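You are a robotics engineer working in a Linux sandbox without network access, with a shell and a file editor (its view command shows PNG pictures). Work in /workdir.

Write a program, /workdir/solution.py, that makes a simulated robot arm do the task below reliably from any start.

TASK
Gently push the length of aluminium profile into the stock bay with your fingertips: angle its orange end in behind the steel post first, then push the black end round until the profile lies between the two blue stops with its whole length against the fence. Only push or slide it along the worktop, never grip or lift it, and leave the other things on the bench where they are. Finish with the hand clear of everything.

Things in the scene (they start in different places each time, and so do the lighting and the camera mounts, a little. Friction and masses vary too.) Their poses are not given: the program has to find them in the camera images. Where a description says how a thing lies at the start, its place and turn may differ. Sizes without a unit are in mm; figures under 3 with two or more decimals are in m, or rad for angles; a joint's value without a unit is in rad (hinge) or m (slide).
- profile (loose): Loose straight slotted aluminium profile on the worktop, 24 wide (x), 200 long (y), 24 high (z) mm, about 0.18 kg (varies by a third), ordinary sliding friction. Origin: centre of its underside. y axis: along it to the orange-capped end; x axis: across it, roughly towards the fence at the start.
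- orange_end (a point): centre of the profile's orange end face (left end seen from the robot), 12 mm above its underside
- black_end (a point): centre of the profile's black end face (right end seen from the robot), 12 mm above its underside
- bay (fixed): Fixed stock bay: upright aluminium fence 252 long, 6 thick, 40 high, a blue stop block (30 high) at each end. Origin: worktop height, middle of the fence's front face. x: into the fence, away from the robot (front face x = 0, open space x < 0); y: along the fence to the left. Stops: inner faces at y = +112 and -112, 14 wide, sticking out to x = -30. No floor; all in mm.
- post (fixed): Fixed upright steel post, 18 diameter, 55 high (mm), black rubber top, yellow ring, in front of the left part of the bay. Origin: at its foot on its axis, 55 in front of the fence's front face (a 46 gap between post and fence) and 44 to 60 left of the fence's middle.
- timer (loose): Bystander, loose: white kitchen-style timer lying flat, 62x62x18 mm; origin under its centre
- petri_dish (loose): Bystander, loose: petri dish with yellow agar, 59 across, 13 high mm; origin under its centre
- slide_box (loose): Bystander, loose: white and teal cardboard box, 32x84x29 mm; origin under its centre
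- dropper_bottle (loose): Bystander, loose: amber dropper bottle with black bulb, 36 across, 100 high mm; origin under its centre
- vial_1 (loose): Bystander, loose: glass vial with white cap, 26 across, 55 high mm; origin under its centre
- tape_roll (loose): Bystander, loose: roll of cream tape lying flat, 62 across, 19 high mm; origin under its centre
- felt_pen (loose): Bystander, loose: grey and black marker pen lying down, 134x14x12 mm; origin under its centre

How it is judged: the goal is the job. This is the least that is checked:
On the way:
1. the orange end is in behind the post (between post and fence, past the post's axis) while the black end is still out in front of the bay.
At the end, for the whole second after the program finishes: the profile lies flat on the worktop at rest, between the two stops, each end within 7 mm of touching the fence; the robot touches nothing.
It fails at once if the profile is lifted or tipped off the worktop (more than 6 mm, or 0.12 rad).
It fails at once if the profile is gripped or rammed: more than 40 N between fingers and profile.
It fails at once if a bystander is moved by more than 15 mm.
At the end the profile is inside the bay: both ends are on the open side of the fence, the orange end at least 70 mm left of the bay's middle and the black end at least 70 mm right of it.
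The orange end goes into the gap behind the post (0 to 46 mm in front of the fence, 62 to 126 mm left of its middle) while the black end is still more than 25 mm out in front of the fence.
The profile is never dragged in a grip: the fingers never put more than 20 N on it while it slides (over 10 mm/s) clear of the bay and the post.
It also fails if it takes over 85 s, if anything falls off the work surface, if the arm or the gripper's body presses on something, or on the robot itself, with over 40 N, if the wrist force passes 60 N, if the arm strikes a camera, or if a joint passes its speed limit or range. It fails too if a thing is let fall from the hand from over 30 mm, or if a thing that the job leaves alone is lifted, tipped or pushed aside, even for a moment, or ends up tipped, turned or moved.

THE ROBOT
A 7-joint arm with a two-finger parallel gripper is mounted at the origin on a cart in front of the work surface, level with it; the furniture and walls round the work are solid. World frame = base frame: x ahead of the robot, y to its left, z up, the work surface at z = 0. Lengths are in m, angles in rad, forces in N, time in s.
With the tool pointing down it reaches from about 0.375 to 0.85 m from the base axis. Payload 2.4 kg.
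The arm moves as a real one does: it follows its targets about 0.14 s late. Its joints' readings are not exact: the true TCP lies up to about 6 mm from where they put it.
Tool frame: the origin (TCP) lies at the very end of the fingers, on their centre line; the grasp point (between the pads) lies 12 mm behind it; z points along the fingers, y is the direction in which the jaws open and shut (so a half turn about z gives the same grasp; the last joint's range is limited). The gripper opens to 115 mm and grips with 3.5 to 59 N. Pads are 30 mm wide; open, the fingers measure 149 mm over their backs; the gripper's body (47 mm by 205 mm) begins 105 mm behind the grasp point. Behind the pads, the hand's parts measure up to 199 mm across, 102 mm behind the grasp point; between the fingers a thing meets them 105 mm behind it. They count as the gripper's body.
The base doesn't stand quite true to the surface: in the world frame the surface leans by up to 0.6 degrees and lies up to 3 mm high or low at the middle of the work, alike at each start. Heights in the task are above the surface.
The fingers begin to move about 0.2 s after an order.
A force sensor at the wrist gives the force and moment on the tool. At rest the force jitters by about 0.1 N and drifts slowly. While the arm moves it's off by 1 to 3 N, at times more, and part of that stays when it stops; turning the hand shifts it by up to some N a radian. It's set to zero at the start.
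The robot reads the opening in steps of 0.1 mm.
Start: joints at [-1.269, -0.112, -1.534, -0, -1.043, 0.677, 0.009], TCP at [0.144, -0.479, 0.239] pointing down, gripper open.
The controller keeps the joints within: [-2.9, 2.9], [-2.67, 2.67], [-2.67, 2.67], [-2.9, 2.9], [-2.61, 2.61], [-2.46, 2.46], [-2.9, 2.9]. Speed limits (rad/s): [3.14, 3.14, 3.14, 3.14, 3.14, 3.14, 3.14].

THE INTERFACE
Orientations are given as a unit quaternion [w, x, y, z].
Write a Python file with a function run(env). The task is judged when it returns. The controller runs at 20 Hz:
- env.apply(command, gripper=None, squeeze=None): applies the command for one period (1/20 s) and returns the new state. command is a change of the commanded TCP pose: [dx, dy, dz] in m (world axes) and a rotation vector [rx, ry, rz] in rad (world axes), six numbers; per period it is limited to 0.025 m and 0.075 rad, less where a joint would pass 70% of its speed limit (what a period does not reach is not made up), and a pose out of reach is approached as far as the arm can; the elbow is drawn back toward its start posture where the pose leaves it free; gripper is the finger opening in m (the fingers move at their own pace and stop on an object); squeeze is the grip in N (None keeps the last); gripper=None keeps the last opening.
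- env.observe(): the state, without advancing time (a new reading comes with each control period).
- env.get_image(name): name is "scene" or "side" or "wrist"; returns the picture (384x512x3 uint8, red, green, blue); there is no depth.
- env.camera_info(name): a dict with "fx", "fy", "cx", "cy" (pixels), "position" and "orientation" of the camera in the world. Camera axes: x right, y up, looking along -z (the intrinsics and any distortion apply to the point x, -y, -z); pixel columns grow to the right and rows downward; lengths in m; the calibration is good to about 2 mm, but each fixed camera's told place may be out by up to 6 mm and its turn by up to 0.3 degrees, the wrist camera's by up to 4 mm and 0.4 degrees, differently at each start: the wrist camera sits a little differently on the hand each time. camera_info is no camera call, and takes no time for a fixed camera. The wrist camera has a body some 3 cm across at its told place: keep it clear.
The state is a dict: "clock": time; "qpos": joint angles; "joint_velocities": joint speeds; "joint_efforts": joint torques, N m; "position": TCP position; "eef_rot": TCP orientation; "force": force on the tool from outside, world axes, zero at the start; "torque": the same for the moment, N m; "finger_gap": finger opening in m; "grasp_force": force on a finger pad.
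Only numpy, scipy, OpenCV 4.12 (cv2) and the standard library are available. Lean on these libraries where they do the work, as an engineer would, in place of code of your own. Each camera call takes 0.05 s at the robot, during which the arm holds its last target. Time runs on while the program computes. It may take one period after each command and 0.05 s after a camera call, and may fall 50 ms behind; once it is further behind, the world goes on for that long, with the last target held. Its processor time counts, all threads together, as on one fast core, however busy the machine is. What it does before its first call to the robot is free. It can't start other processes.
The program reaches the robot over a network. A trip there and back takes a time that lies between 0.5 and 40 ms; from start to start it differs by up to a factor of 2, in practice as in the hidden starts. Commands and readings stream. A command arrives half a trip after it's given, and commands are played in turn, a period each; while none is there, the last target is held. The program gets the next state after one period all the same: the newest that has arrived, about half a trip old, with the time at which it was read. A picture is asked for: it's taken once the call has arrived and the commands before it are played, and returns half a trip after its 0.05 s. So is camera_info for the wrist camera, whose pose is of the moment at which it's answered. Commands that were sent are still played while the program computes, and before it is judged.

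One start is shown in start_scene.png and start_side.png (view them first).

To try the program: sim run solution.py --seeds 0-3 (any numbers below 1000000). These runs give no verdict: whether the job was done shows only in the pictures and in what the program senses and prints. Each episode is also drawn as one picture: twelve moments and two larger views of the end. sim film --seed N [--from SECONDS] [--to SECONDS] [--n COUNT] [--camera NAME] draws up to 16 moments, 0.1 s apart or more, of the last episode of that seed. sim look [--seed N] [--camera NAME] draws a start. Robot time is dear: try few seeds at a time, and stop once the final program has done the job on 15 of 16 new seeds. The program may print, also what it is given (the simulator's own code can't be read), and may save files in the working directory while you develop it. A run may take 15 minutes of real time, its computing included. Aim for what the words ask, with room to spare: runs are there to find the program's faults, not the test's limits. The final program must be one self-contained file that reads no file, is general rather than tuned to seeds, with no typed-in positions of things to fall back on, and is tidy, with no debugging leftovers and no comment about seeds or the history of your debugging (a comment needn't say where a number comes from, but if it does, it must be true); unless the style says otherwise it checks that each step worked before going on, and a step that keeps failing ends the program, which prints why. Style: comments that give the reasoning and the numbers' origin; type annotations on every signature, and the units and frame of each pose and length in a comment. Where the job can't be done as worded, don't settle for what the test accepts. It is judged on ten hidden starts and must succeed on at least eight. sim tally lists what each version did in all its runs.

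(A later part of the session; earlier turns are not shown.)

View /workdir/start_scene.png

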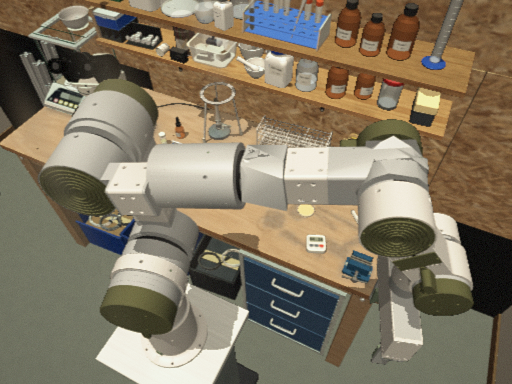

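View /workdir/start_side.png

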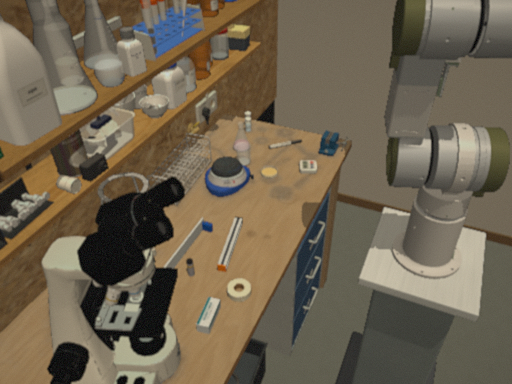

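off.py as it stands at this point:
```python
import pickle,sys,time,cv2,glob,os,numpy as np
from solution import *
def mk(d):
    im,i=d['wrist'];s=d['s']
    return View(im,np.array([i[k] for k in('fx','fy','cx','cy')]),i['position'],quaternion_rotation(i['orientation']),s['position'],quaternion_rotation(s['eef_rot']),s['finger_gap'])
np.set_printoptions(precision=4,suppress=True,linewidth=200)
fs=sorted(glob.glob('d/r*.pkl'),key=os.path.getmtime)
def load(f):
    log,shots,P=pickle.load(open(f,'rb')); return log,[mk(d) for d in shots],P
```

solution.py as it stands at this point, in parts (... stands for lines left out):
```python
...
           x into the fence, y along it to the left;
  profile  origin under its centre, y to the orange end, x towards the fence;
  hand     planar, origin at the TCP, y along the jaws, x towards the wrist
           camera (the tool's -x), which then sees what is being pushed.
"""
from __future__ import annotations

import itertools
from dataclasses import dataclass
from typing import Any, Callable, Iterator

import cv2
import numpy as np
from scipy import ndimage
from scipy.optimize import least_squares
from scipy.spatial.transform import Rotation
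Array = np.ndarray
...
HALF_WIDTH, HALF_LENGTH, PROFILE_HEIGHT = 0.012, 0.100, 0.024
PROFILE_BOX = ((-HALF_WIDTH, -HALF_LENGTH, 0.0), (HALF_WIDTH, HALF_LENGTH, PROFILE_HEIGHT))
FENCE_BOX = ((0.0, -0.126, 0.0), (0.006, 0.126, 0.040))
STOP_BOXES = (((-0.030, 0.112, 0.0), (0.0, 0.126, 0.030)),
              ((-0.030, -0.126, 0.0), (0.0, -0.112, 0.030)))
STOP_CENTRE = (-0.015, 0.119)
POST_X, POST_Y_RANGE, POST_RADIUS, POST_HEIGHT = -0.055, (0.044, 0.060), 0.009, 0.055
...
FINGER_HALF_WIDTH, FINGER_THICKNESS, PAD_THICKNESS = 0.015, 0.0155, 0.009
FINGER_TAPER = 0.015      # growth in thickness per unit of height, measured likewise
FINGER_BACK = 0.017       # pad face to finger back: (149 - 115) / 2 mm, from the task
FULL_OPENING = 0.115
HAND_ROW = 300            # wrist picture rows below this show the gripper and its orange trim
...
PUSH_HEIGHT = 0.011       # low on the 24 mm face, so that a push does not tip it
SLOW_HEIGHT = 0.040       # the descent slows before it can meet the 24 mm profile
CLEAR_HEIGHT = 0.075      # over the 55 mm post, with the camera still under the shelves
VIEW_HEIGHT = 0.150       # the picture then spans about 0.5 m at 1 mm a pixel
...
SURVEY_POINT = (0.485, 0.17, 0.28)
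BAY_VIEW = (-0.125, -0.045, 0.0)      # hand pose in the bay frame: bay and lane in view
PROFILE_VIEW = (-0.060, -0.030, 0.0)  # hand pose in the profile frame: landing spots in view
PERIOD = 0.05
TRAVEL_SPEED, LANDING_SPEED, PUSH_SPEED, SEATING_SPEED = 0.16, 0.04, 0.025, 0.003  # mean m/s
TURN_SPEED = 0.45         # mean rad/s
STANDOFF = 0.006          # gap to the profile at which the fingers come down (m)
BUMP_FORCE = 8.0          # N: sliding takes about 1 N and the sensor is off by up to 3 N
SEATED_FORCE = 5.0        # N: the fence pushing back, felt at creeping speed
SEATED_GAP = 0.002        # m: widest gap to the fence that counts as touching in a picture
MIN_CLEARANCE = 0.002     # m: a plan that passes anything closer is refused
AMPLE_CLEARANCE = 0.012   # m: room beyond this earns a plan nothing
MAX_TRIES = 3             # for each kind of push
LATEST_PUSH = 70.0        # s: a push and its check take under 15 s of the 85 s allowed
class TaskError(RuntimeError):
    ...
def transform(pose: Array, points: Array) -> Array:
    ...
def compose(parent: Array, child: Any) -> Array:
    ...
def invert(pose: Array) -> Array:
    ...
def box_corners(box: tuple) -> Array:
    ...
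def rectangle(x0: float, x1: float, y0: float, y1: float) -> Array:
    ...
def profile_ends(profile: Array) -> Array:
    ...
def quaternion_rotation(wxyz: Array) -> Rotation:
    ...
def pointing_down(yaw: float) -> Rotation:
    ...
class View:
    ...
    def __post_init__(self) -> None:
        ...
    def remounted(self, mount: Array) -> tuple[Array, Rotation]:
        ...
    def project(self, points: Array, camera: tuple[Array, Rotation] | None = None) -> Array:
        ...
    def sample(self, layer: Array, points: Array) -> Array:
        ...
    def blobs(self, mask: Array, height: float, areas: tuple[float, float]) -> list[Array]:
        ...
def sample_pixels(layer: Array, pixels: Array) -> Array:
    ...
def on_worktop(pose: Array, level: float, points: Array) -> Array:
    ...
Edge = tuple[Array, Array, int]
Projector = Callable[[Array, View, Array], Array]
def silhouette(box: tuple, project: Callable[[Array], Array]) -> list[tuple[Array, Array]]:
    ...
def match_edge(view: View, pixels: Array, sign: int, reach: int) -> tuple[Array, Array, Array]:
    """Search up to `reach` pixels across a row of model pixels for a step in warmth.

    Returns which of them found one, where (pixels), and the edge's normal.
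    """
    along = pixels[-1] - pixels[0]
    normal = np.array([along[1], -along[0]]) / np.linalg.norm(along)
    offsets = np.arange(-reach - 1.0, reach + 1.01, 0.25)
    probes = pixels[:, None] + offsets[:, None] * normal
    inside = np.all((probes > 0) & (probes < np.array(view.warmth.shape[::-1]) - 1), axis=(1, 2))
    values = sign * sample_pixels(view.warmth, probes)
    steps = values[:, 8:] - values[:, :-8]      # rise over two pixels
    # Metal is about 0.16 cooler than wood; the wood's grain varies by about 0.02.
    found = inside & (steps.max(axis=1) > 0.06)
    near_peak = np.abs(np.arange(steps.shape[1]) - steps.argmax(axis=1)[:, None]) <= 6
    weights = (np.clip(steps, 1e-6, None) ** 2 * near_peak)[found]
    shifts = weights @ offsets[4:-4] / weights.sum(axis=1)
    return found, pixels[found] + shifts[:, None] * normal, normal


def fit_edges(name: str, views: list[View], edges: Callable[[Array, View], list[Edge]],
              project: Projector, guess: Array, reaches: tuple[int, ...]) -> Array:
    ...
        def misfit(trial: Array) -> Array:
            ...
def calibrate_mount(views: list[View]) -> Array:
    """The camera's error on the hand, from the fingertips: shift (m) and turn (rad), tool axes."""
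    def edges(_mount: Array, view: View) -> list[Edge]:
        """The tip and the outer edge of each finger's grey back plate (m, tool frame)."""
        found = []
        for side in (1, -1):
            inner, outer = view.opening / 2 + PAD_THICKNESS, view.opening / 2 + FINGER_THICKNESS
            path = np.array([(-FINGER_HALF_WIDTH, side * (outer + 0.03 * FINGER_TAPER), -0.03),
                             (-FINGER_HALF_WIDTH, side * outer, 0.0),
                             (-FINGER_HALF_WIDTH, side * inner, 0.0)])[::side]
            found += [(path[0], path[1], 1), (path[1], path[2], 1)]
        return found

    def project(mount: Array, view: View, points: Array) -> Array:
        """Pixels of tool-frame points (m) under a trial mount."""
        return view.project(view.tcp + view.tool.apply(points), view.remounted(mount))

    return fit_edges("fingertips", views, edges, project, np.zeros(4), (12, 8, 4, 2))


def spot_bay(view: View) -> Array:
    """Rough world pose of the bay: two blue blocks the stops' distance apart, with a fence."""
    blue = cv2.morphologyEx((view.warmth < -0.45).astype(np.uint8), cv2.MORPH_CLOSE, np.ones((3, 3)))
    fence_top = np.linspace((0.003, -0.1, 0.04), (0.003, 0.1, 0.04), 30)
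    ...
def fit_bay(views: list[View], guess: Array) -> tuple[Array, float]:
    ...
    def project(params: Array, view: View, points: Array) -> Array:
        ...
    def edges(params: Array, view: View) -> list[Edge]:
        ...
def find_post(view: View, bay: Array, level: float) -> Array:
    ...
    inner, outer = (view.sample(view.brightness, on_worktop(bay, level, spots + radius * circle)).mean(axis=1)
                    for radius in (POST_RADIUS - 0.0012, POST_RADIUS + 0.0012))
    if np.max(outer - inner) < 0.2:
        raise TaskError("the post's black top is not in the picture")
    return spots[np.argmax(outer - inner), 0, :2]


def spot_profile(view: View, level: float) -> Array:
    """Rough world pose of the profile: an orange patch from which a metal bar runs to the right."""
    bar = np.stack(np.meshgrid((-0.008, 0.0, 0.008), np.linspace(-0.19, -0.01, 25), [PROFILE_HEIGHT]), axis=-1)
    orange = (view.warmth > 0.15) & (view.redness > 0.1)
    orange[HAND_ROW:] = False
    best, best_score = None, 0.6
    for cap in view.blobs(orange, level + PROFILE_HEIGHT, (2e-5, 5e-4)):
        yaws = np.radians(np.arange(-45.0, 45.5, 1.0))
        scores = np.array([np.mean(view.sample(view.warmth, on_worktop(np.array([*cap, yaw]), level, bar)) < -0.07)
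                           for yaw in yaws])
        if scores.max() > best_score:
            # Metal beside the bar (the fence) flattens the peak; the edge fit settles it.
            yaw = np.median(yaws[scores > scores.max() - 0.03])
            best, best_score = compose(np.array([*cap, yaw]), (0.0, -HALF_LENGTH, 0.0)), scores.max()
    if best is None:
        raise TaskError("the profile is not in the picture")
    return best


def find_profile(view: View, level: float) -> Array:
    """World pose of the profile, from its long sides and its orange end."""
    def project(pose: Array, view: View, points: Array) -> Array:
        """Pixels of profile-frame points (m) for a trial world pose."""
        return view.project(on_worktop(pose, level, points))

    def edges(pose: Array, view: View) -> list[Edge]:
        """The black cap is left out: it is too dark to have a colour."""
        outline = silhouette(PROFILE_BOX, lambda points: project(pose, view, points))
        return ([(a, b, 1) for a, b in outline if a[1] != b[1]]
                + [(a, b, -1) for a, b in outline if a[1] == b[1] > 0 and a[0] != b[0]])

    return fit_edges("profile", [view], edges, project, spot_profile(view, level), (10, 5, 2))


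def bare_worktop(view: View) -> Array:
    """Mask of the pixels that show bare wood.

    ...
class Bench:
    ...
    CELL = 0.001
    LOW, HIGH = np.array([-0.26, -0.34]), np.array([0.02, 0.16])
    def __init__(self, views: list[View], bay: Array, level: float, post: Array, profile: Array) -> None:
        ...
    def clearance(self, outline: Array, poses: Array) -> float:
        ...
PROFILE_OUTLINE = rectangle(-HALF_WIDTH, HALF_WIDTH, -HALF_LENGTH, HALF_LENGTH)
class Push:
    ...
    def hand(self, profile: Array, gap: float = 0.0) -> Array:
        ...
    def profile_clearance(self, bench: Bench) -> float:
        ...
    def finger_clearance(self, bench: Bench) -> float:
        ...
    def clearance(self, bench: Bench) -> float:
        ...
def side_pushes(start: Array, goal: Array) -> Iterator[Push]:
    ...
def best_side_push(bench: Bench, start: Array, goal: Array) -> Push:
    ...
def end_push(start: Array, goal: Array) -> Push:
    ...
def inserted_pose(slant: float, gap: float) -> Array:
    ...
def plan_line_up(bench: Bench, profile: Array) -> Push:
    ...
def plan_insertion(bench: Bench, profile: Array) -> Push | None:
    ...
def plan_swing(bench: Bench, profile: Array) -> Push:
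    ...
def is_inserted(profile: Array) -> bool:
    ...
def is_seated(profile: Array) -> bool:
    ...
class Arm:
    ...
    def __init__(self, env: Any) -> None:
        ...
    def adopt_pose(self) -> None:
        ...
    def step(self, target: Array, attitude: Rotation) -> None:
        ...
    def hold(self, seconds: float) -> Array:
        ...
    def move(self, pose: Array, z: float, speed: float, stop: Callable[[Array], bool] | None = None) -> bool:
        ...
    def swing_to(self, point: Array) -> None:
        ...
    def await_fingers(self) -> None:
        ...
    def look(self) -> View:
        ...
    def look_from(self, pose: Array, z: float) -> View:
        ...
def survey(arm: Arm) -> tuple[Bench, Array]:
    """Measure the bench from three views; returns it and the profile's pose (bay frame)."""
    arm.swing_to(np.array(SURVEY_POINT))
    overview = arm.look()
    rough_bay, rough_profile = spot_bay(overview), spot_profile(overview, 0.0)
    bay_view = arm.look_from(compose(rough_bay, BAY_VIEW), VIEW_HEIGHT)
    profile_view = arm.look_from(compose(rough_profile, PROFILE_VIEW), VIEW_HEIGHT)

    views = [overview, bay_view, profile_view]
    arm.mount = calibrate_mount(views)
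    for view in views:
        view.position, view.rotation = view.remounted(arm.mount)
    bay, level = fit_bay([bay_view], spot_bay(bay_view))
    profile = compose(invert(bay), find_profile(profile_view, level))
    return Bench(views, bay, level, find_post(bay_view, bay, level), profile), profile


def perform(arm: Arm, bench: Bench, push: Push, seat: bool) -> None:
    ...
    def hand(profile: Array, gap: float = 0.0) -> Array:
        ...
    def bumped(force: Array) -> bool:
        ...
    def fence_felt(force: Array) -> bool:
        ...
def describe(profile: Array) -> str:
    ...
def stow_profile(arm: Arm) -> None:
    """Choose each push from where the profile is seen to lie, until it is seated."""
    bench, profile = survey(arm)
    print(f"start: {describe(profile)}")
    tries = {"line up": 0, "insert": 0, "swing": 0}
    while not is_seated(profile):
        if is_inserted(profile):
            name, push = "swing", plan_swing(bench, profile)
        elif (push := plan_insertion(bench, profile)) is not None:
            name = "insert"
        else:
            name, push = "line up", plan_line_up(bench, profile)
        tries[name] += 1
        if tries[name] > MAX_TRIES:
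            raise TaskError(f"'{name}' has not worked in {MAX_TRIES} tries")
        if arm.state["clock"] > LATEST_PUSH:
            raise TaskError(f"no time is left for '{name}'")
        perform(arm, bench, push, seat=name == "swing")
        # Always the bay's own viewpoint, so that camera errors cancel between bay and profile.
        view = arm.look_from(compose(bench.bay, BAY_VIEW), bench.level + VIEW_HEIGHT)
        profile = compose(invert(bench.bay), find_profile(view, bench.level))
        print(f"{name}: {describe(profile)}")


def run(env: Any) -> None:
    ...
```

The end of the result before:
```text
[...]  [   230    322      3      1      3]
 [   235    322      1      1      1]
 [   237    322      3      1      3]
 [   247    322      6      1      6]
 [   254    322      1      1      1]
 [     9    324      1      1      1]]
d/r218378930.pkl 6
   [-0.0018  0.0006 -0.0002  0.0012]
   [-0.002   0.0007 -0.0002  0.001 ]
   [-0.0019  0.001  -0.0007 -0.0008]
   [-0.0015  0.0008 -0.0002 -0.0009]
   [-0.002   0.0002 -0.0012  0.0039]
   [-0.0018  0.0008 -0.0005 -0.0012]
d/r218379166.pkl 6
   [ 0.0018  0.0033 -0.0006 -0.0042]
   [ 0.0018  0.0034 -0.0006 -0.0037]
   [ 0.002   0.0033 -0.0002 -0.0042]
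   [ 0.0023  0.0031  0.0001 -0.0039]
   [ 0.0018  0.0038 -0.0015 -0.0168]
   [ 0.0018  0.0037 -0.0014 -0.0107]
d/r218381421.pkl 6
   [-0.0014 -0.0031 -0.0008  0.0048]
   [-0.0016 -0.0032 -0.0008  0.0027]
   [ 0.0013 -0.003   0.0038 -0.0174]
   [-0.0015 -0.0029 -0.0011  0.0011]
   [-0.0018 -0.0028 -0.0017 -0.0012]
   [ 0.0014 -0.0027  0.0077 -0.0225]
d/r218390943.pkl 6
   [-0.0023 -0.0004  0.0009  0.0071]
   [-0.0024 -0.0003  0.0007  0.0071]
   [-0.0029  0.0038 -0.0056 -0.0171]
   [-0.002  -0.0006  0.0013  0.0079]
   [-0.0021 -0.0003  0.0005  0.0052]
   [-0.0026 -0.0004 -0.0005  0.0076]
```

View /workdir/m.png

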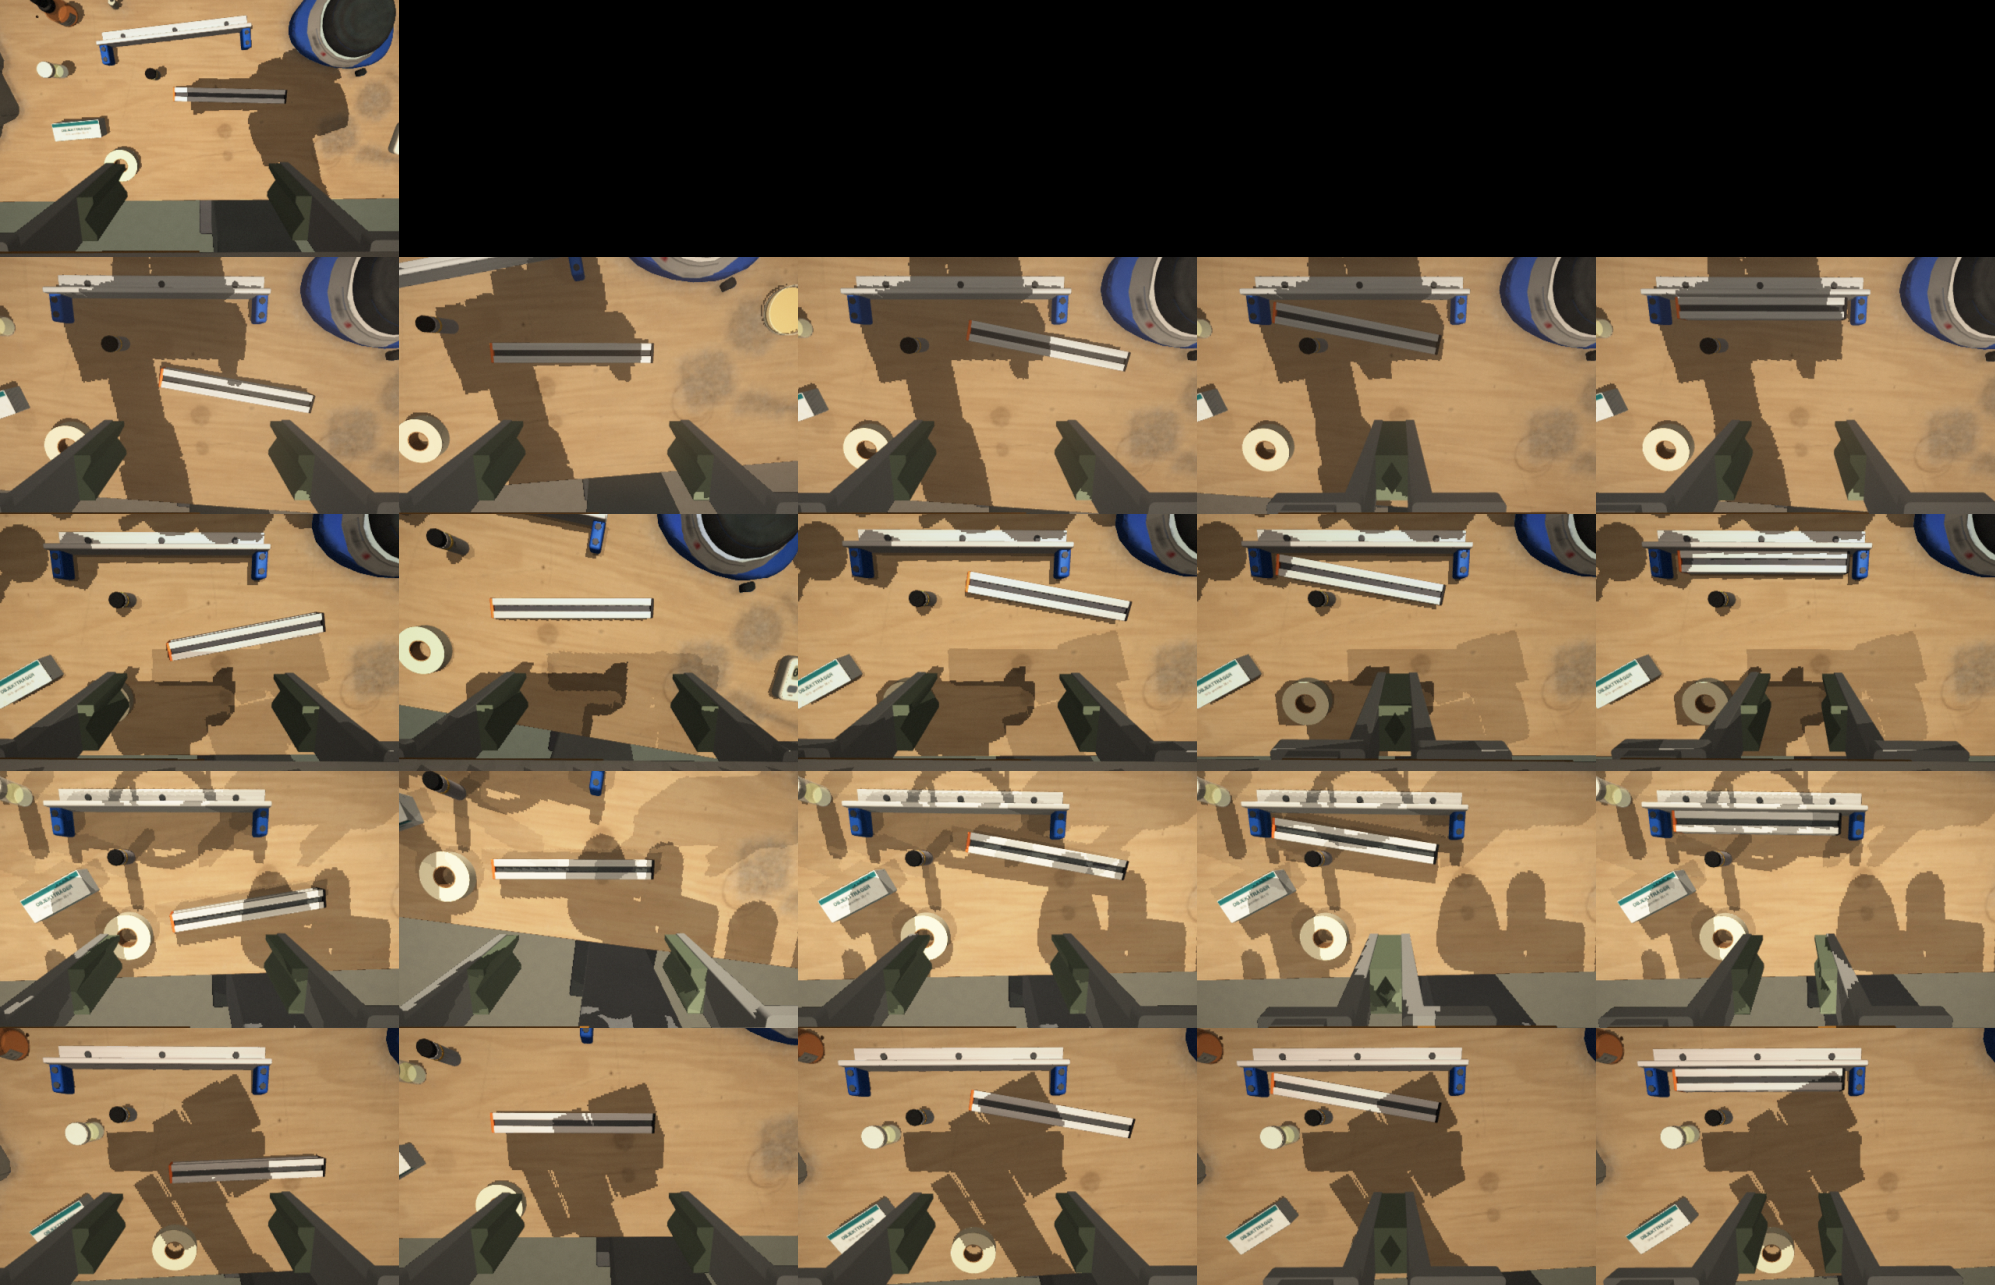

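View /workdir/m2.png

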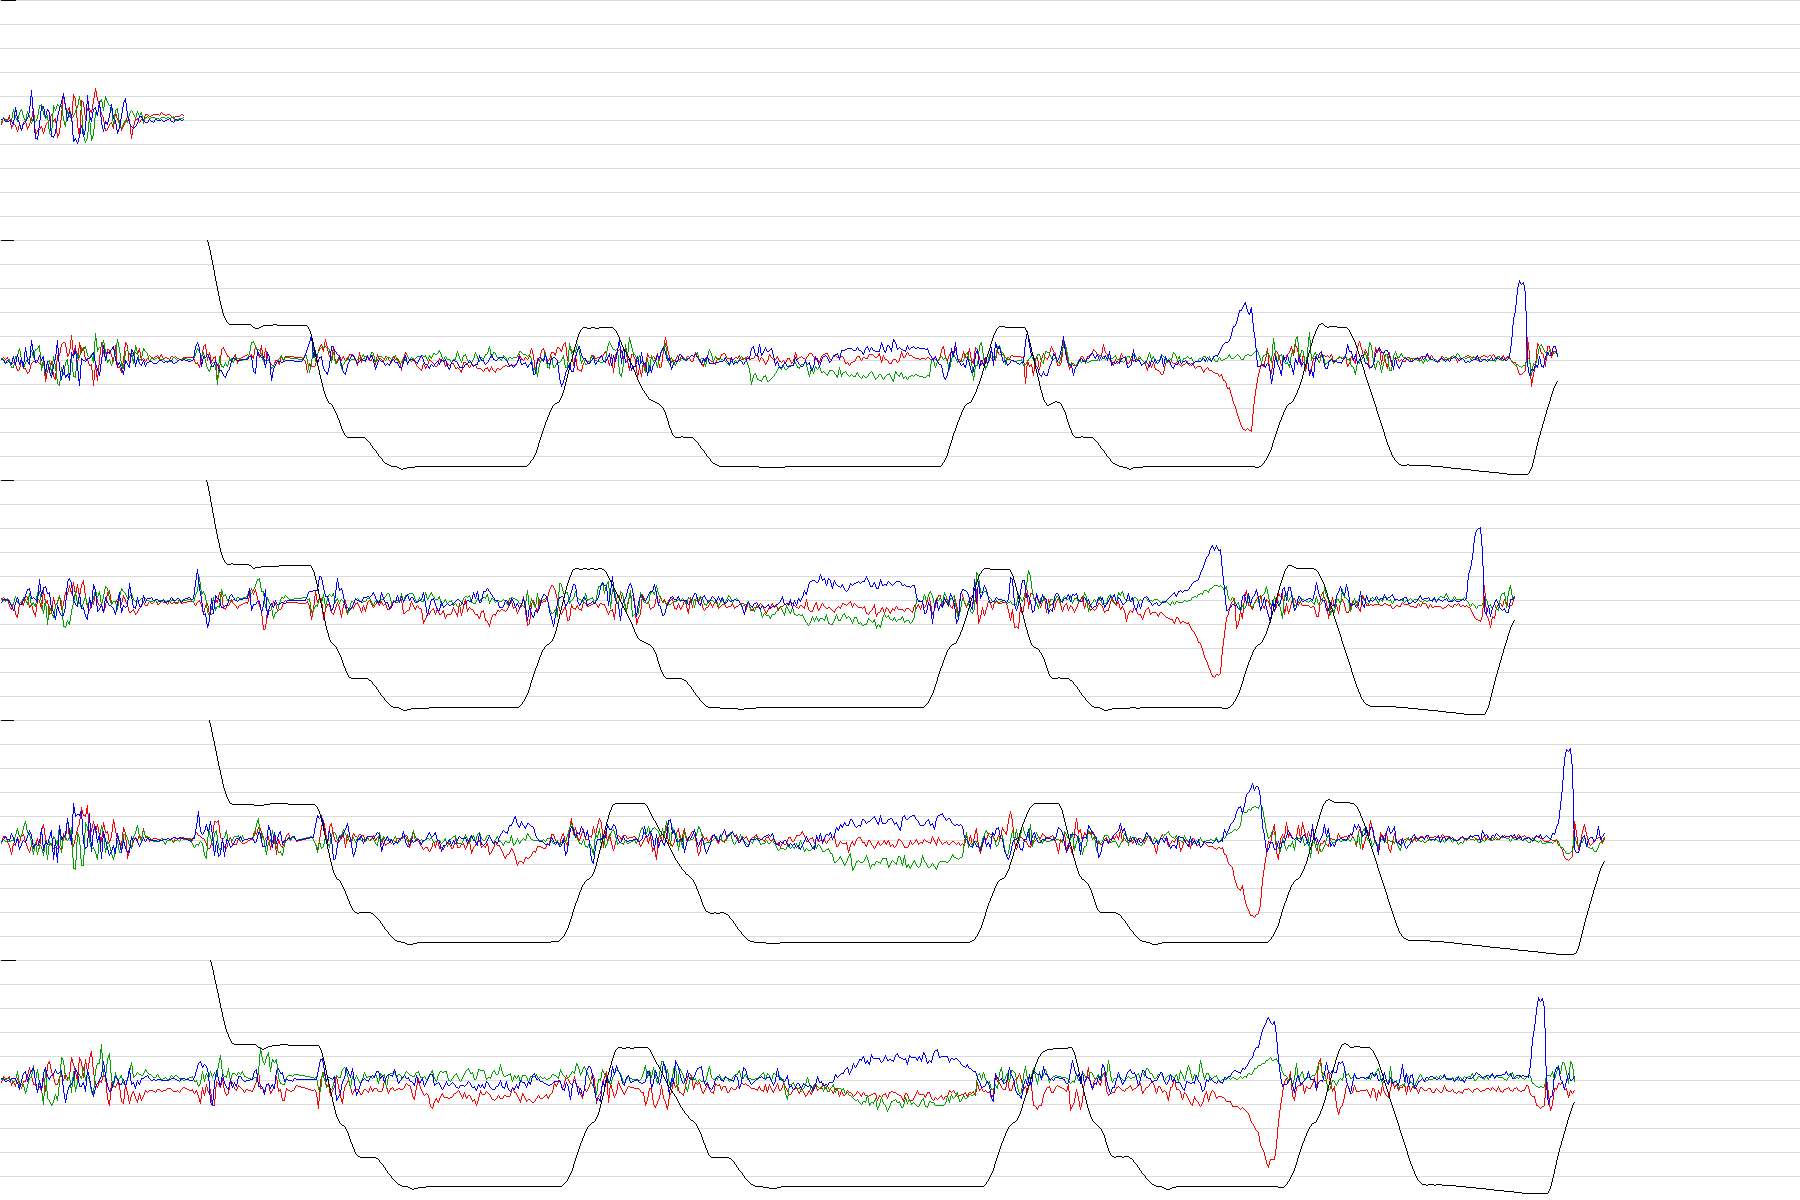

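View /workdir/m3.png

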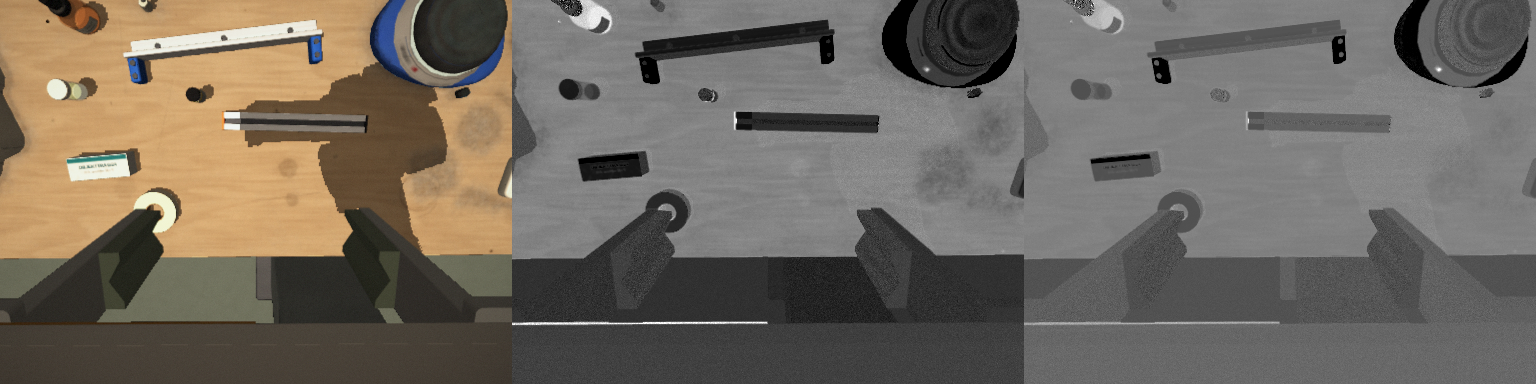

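```bash
cd /workdir; python3 - <<'E'
s=open('solution.py').read()
s=s.replace('''    return fit_edges("fingertips", views, edges, project, np.zeros(4), (12, 8, 4, 2))
''','''    # What lies behind a fingertip can mislead the wide search in one view, so the views vote first.
    votes = []
    for view in views:
        with contextlib.suppress(TaskError):
            votes.append(fit_edges("fingertips", [view], edges, project, np.zeros(4), (12, 8, 4, 2)))
    if not votes:
        raise TaskError("the fingertips cannot be made out in the wrist pictures")
    return fit_edges("fingertips", views, edges, project, np.median(votes, axis=0), (3, 2))
''').replace("import itertools","import contextlib\nimport itertools")
s=s.replace('''def spot_profile(view: View, level: float) -> Array:
    """Rough world pose of the profile: an orange patch from which a metal bar runs to the right."""''','''def spot_profile(view: View, bay: Array, level: float) -> Array:
    """Rough world pose of the profile: an orange patch in front of the fence (`bay`: world pose)
    from which a metal bar runs to the right."""''')
s=s.replace("orange = (view.warmth > 0.15) & (view.redness > 0.1)","orange = view.warmth > 0.12")
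s=s.replace('''(2e-5, 5e-4)):
''','''(1.5e-5, 5e-4)):
        if transform(invert(bay), cap)[0] > 0:
            continue
''')
s=s.replace('''def find_profile(view: View, level: float) -> Array:
    """World pose of the profile, from its long sides and its orange end."""''','''def find_profile(view: View, bay: Array, level: float) -> Array:
    """Pose of the profile in the bay frame (`bay`: world pose), from its long sides and orange end."""''')
s=s.replace('''    return fit_edges("profile", [view], edges, project, spot_profile(view, level), (10, 5, 2))''','''    pose = fit_edges("profile", [view], edges, project, spot_profile(view, bay, level), (10, 5, 2))
    return compose(invert(bay), pose)''')
s=s.replace('''    rough_bay, rough_profile = spot_bay(overview), spot_profile(overview, 0.0)
''','''    rough_bay = spot_bay(overview)
    rough_profile = spot_profile(overview, rough_bay, 0.0)
''')
s=s.replace("compose(invert(bay), find_profile(profile_view, level))","find_profile(profile_view, bay, level)")
s=s.replace("compose(invert(bench.bay), find_profile(view, bench.level))","find_profile(view, bench.bay, bench.level)")
open('solution.py','w').write(s)
E
python3 - <<'E'
from off import *
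a=[]
for f in fs:
    log,V,P=load(f); print(f,len(V))
    if len(V)==1: print(spot_profile(V[0],spot_bay(V[0]),0)); continue
    m=calibrate_mount(V[:3])
    for v in V: v.position,v.rotation=v.remounted(m)
    b,lv=fit_bay([V[1]],spot_bay(V[1])); print(m,b,lv)
    print(' level other views',[round(fit_bay([v],b)[1],4) for v in (V[0],V[3])], 'bay again',fit_bay([V[3]],b)[0]-b)
    print(' start',*[find_profile(v,b,lv) for v in V[:3]])
    t=np.array([s['clock'] for c,s in log]);X=np.array([s['position'] for c,s in log])
    for k in (0,1):
        p=find_profile(V[3+k],b,lv); sel=(t>P[k][1])&(t<P[k+1][1])&(X[:,2]<.02)
        L=transform(invert(compose(b,p)),X[sel]); print('  tcp nearest',L[L[:,k].argmax()])
    v=V[-1];p=compose(b,find_profile(v,b,lv))
    im=cv2.resize(v.image,None,fx=5,fy=5,interpolation=cv2.INTER_CUBIC)
    for pose,box in ((p,PROFILE_BOX),(b,STOP_BOXES[0]),(b,STOP_BOXES[1]),(b,FENCE_BOX)):
        for u in v.project(on_worktop(pose,lv,box_corners(box))): cv2.circle(im,tuple(((u+.5)*5).astype(int).tolist()),2,(0,255,0),-1)
    a.append(im[100:400,200:1900])
cv2.imwrite('m3.png',np.vstack(a)[...,::-1])
E
```

View /workdir/m3.png

```text
d/r218256606.pkl 6
[-0.0017 -0.0031 -0.0005  0.0023] [0.6078 0.1922 0.107 ] -0.002670863369661582
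 level other views [-0.0029, -0.002] bay again [ 0.0005  0.0002 -0.0001]
 start [-0.1128 -0.114   0.0193] [-0.1122 -0.114   0.0175] [-0.1113 -0.1123  0.0182]
  tcp nearest [-0.0268  0.002   0.0052]
  tcp nearest [-0.0024 -0.1186  0.0051]
d/r218257521.pkl 6
[-0.0023  0.0004 -0.      0.0066] [ 0.5718  0.2256 -0.1209] -0.0023545579415816214
 level other views [-0.001, -0.0018] bay again [0.0005 0.0001 0.0009]
 start [-0.1133 -0.0807 -0.1956] [-0.1121 -0.0823 -0.1961] [-0.1113 -0.0821 -0.1978]
  tcp nearest [-0.0269  0.001   0.0057]
  tcp nearest [-0.0026 -0.1187  0.0055]
d/r218336818.pkl 1
[ 0.5417  0.1139 -0.0175]
d/r218378930.pkl 6
[-0.0019  0.0007 -0.0003  0.0005] [0.6255 0.1843 0.0852] -0.0024386249952931456
 level other views [-0.0028, -0.0018] bay again [0.0007 0.0002 0.0009]
 start [-0.1141 -0.095  -0.1718] [-0.114  -0.0949 -0.1718] [-0.1133 -0.0941 -0.1717]
  tcp nearest [-0.0274  0.0025  0.0084]
  tcp nearest [-0.0022 -0.1201  0.0084]
d/r218379166.pkl 6
[ 0.0019  0.0033 -0.0004 -0.0039] [ 0.6198  0.1963 -0.0064] -0.0037026292823602426
 level other views [-0.0035, -0.003] bay again [0.0007 0.0002 0.0007]
 start [-0.1026 -0.1047  0.195 ] [-0.1021 -0.1039  0.1949] [-0.1012 -0.1022  0.1949]
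  tcp nearest [-0.0273  0.002   0.0072]
  tcp nearest [-0.0035 -0.1206  0.0072]
d/r218381421.pkl 6
[-0.0014 -0.003  -0.0006  0.0039] [ 0.5607  0.2555 -0.0333] -0.002257707423339205
 level other views [-0.0009, -0.0016] bay again [0.0004 0.0002 0.0002]
 start [-0.1238 -0.1055  0.171 ] [-0.1232 -0.1074  0.1697] [-0.1227 -0.1058  0.1676]
  tcp nearest [-0.0274  0.0047  0.0129]
  tcp nearest [-0.0015 -0.1177  0.0128]
d/r218390943.pkl 6
[-0.0024 -0.0003  0.001   0.0073] [ 0.6313  0.2853 -0.0571] -0.002434659656620377
 level other views [-0.0015, -0.0015] bay again [0.0007 0.0004 0.0003]
 start [-0.1259 -0.1051  0.0484] [-0.1259 -0.1067  0.0478] [-0.1252 -0.1055  0.0484]
  tcp nearest [-0.0276  0.0018  0.0085]
  tcp nearest [-0.0017 -0.1202  0.0084]
```

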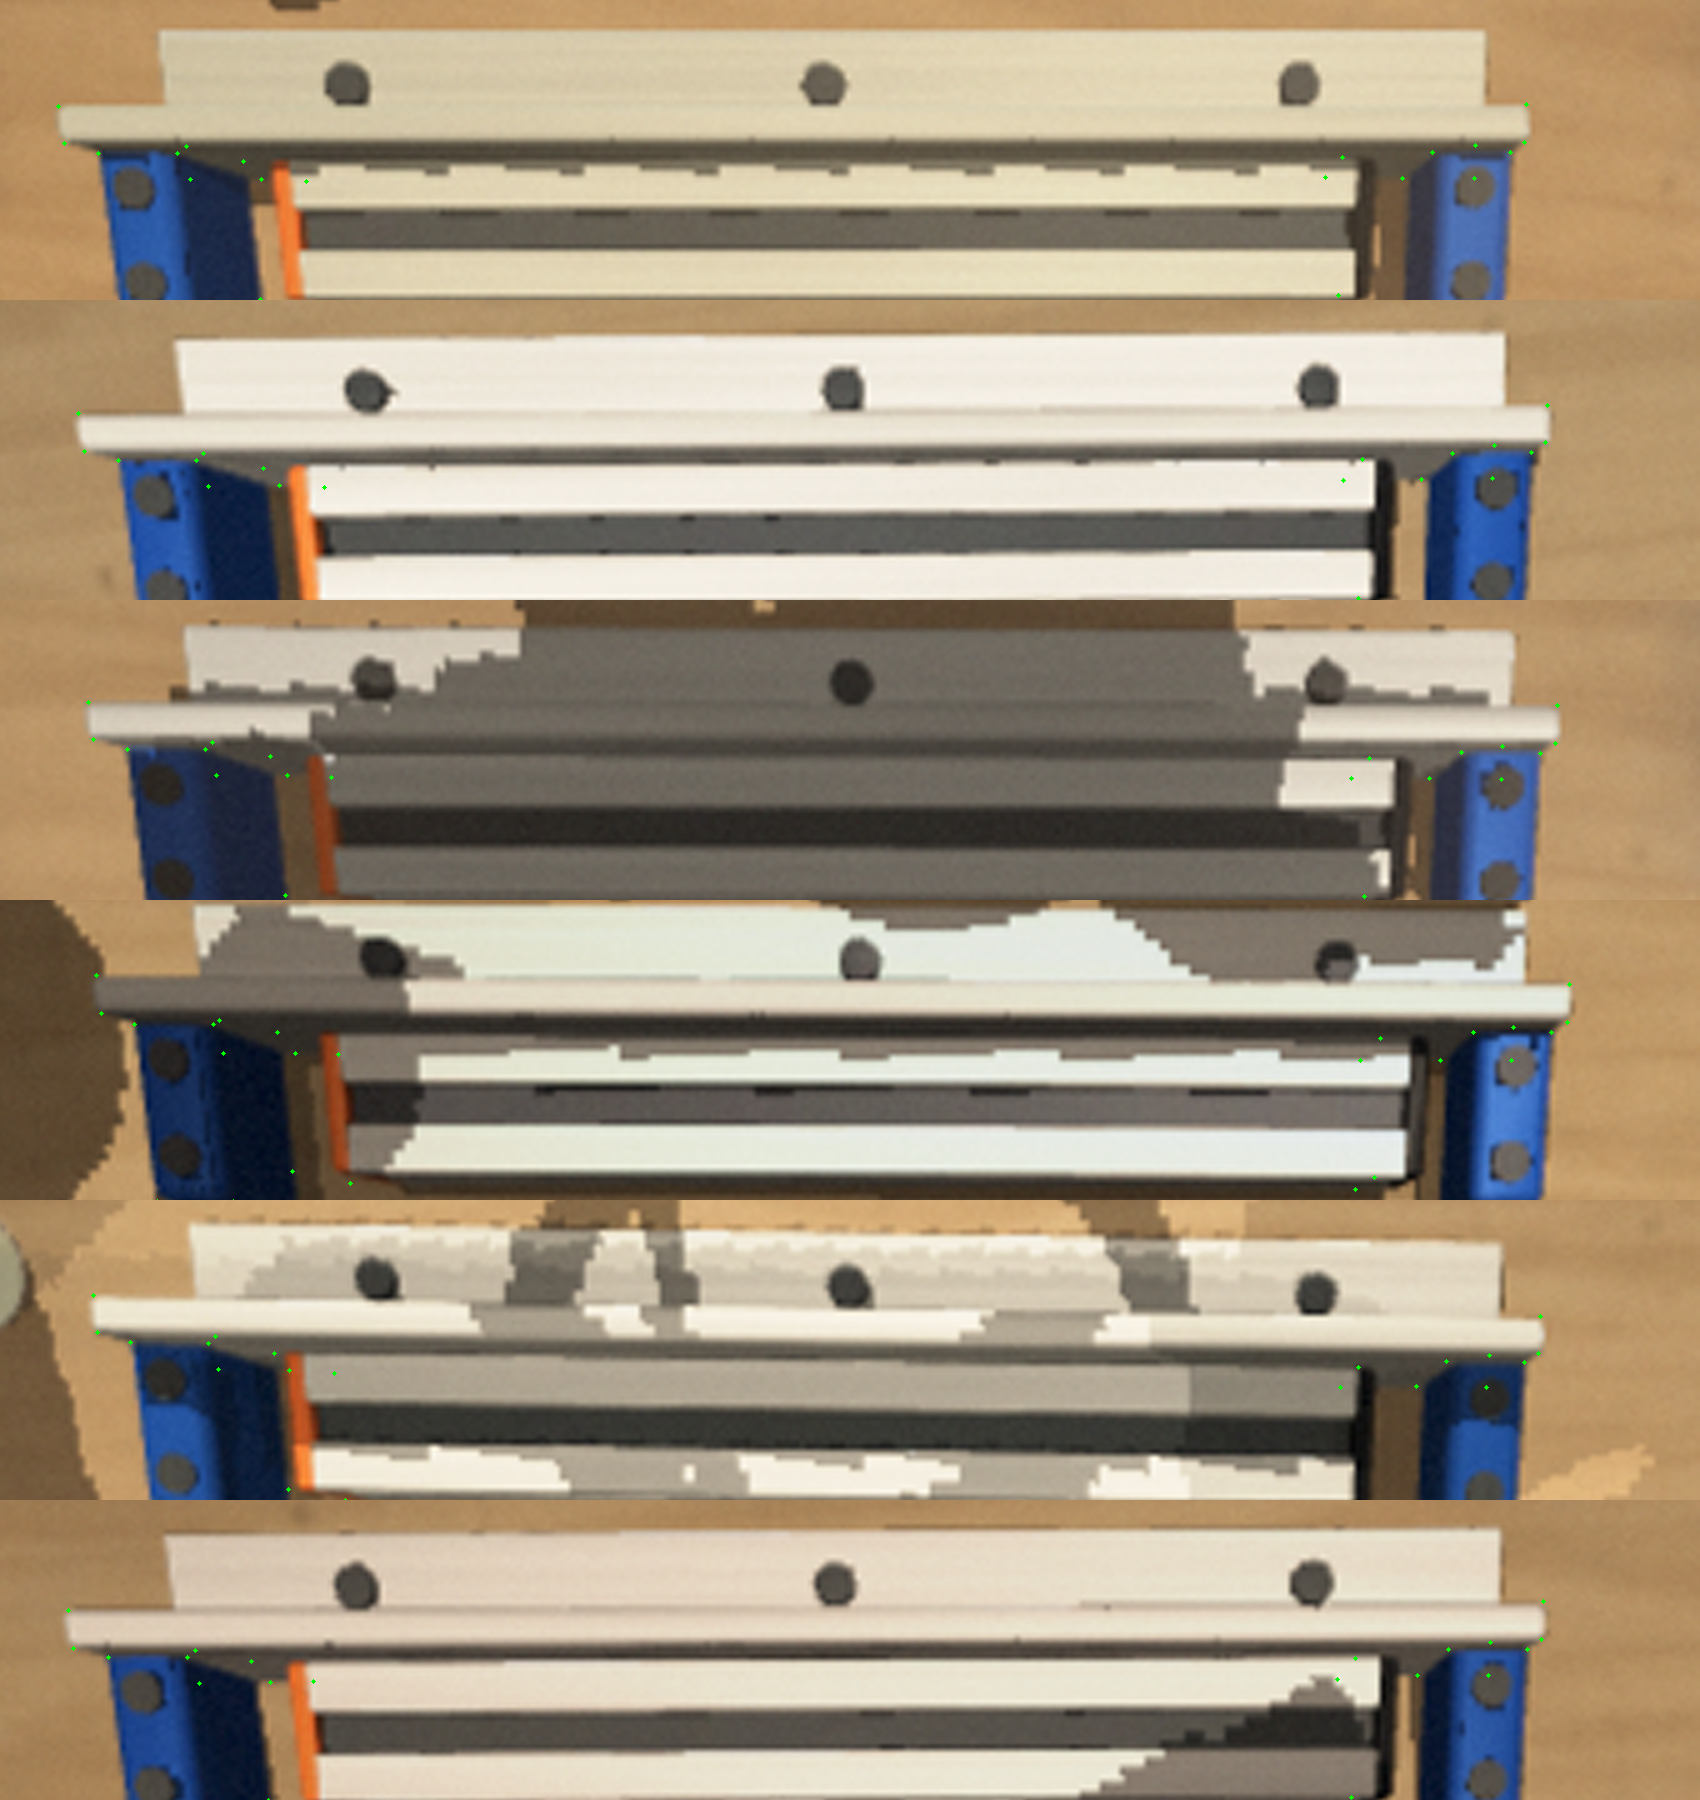

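```bash
cd /workdir; python3 - <<'E'
s=open('solution.py').read()
s=s.replace('''    values = sign * sample_pixels(view.warmth, probes)
''','''    values = sample_pixels(view.warmth, probes)
    if sign < 0:
        # Only the fall from orange to wood is wanted, not the larger one from wood to a blue stop.
        values = -np.maximum(values, 0.0)
''')
open('solution.py','w').write(s)
E
cat > chk.py <<'E'
from off import *
a=[]
for f in fs[-int(sys.argv[1]):]:
    log,V,P=load(f)
    if len(V)<6: continue
    m=calibrate_mount(V[:3])
    for v in V: v.position,v.rotation=v.remounted(m)
    b,lv=fit_bay([V[1]],spot_bay(V[1]))
    t=np.array([s['clock'] for c,s in log]);X=np.array([s['position'] for c,s in log])
    for k in (0,1):
        p=find_profile(V[3+k],b,lv); sel=(t>P[k][1])&(t<P[k+1][1])&(X[:,2]<.02)
        L=transform(invert(compose(b,p)),X[sel]); print('  tcp nearest',L[L[:,k].argmax()],end='')
    v=V[-1];p=find_profile(v,b,lv);print(describe(p));p=compose(b,p)
    im=cv2.resize(v.image,None,fx=5,fy=5,interpolation=cv2.INTER_CUBIC)
    for u in v.project(on_worktop(p,lv,box_corners(PROFILE_BOX)[1::2])): cv2.circle(im,tuple(((u+.5)*5).astype(int).tolist()),3,(0,255,0),-1)
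    a.append(im[200:460,200:1900])
cv2.imwrite('m3.png',np.vstack(a)[...,::-1])
E
python3 chk.py 7
```

View /workdir/m3.png

```text
  tcp nearest [-0.0268  0.002   0.0052]  tcp nearest [-0.0024 -0.1172  0.0051]orange end at (-12.4, 98.4), black end at (-11.9, -101.6) mm in the bay frame
  tcp nearest [-0.0269  0.001   0.0057]  tcp nearest [-0.0025 -0.1174  0.0055]orange end at (-12.4, 99.2), black end at (-12.1, -100.8) mm in the bay frame
  tcp nearest [-0.0274  0.0025  0.0084]  tcp nearest [-0.0024 -0.1175  0.0084]orange end at (-12.2, 97.0), black end at (-12.0, -103.0) mm in the bay frame
  tcp nearest [-0.0273  0.002   0.0072]  tcp nearest [-0.0034 -0.1161  0.0072]orange end at (-12.1, 96.1), black end at (-12.1, -103.9) mm in the bay frame
  tcp nearest [-0.0274  0.0047  0.0129]  tcp nearest [-0.0014 -0.117   0.0128]orange end at (-12.5, 101.5), black end at (-12.4, -98.5) mm in the bay frame
  tcp nearest [-0.0276  0.0018  0.0085]  tcp nearest [-0.0016 -0.1168  0.0084]orange end at (-11.8, 97.2), black end at (-12.6, -102.8) mm in the bay frame
```

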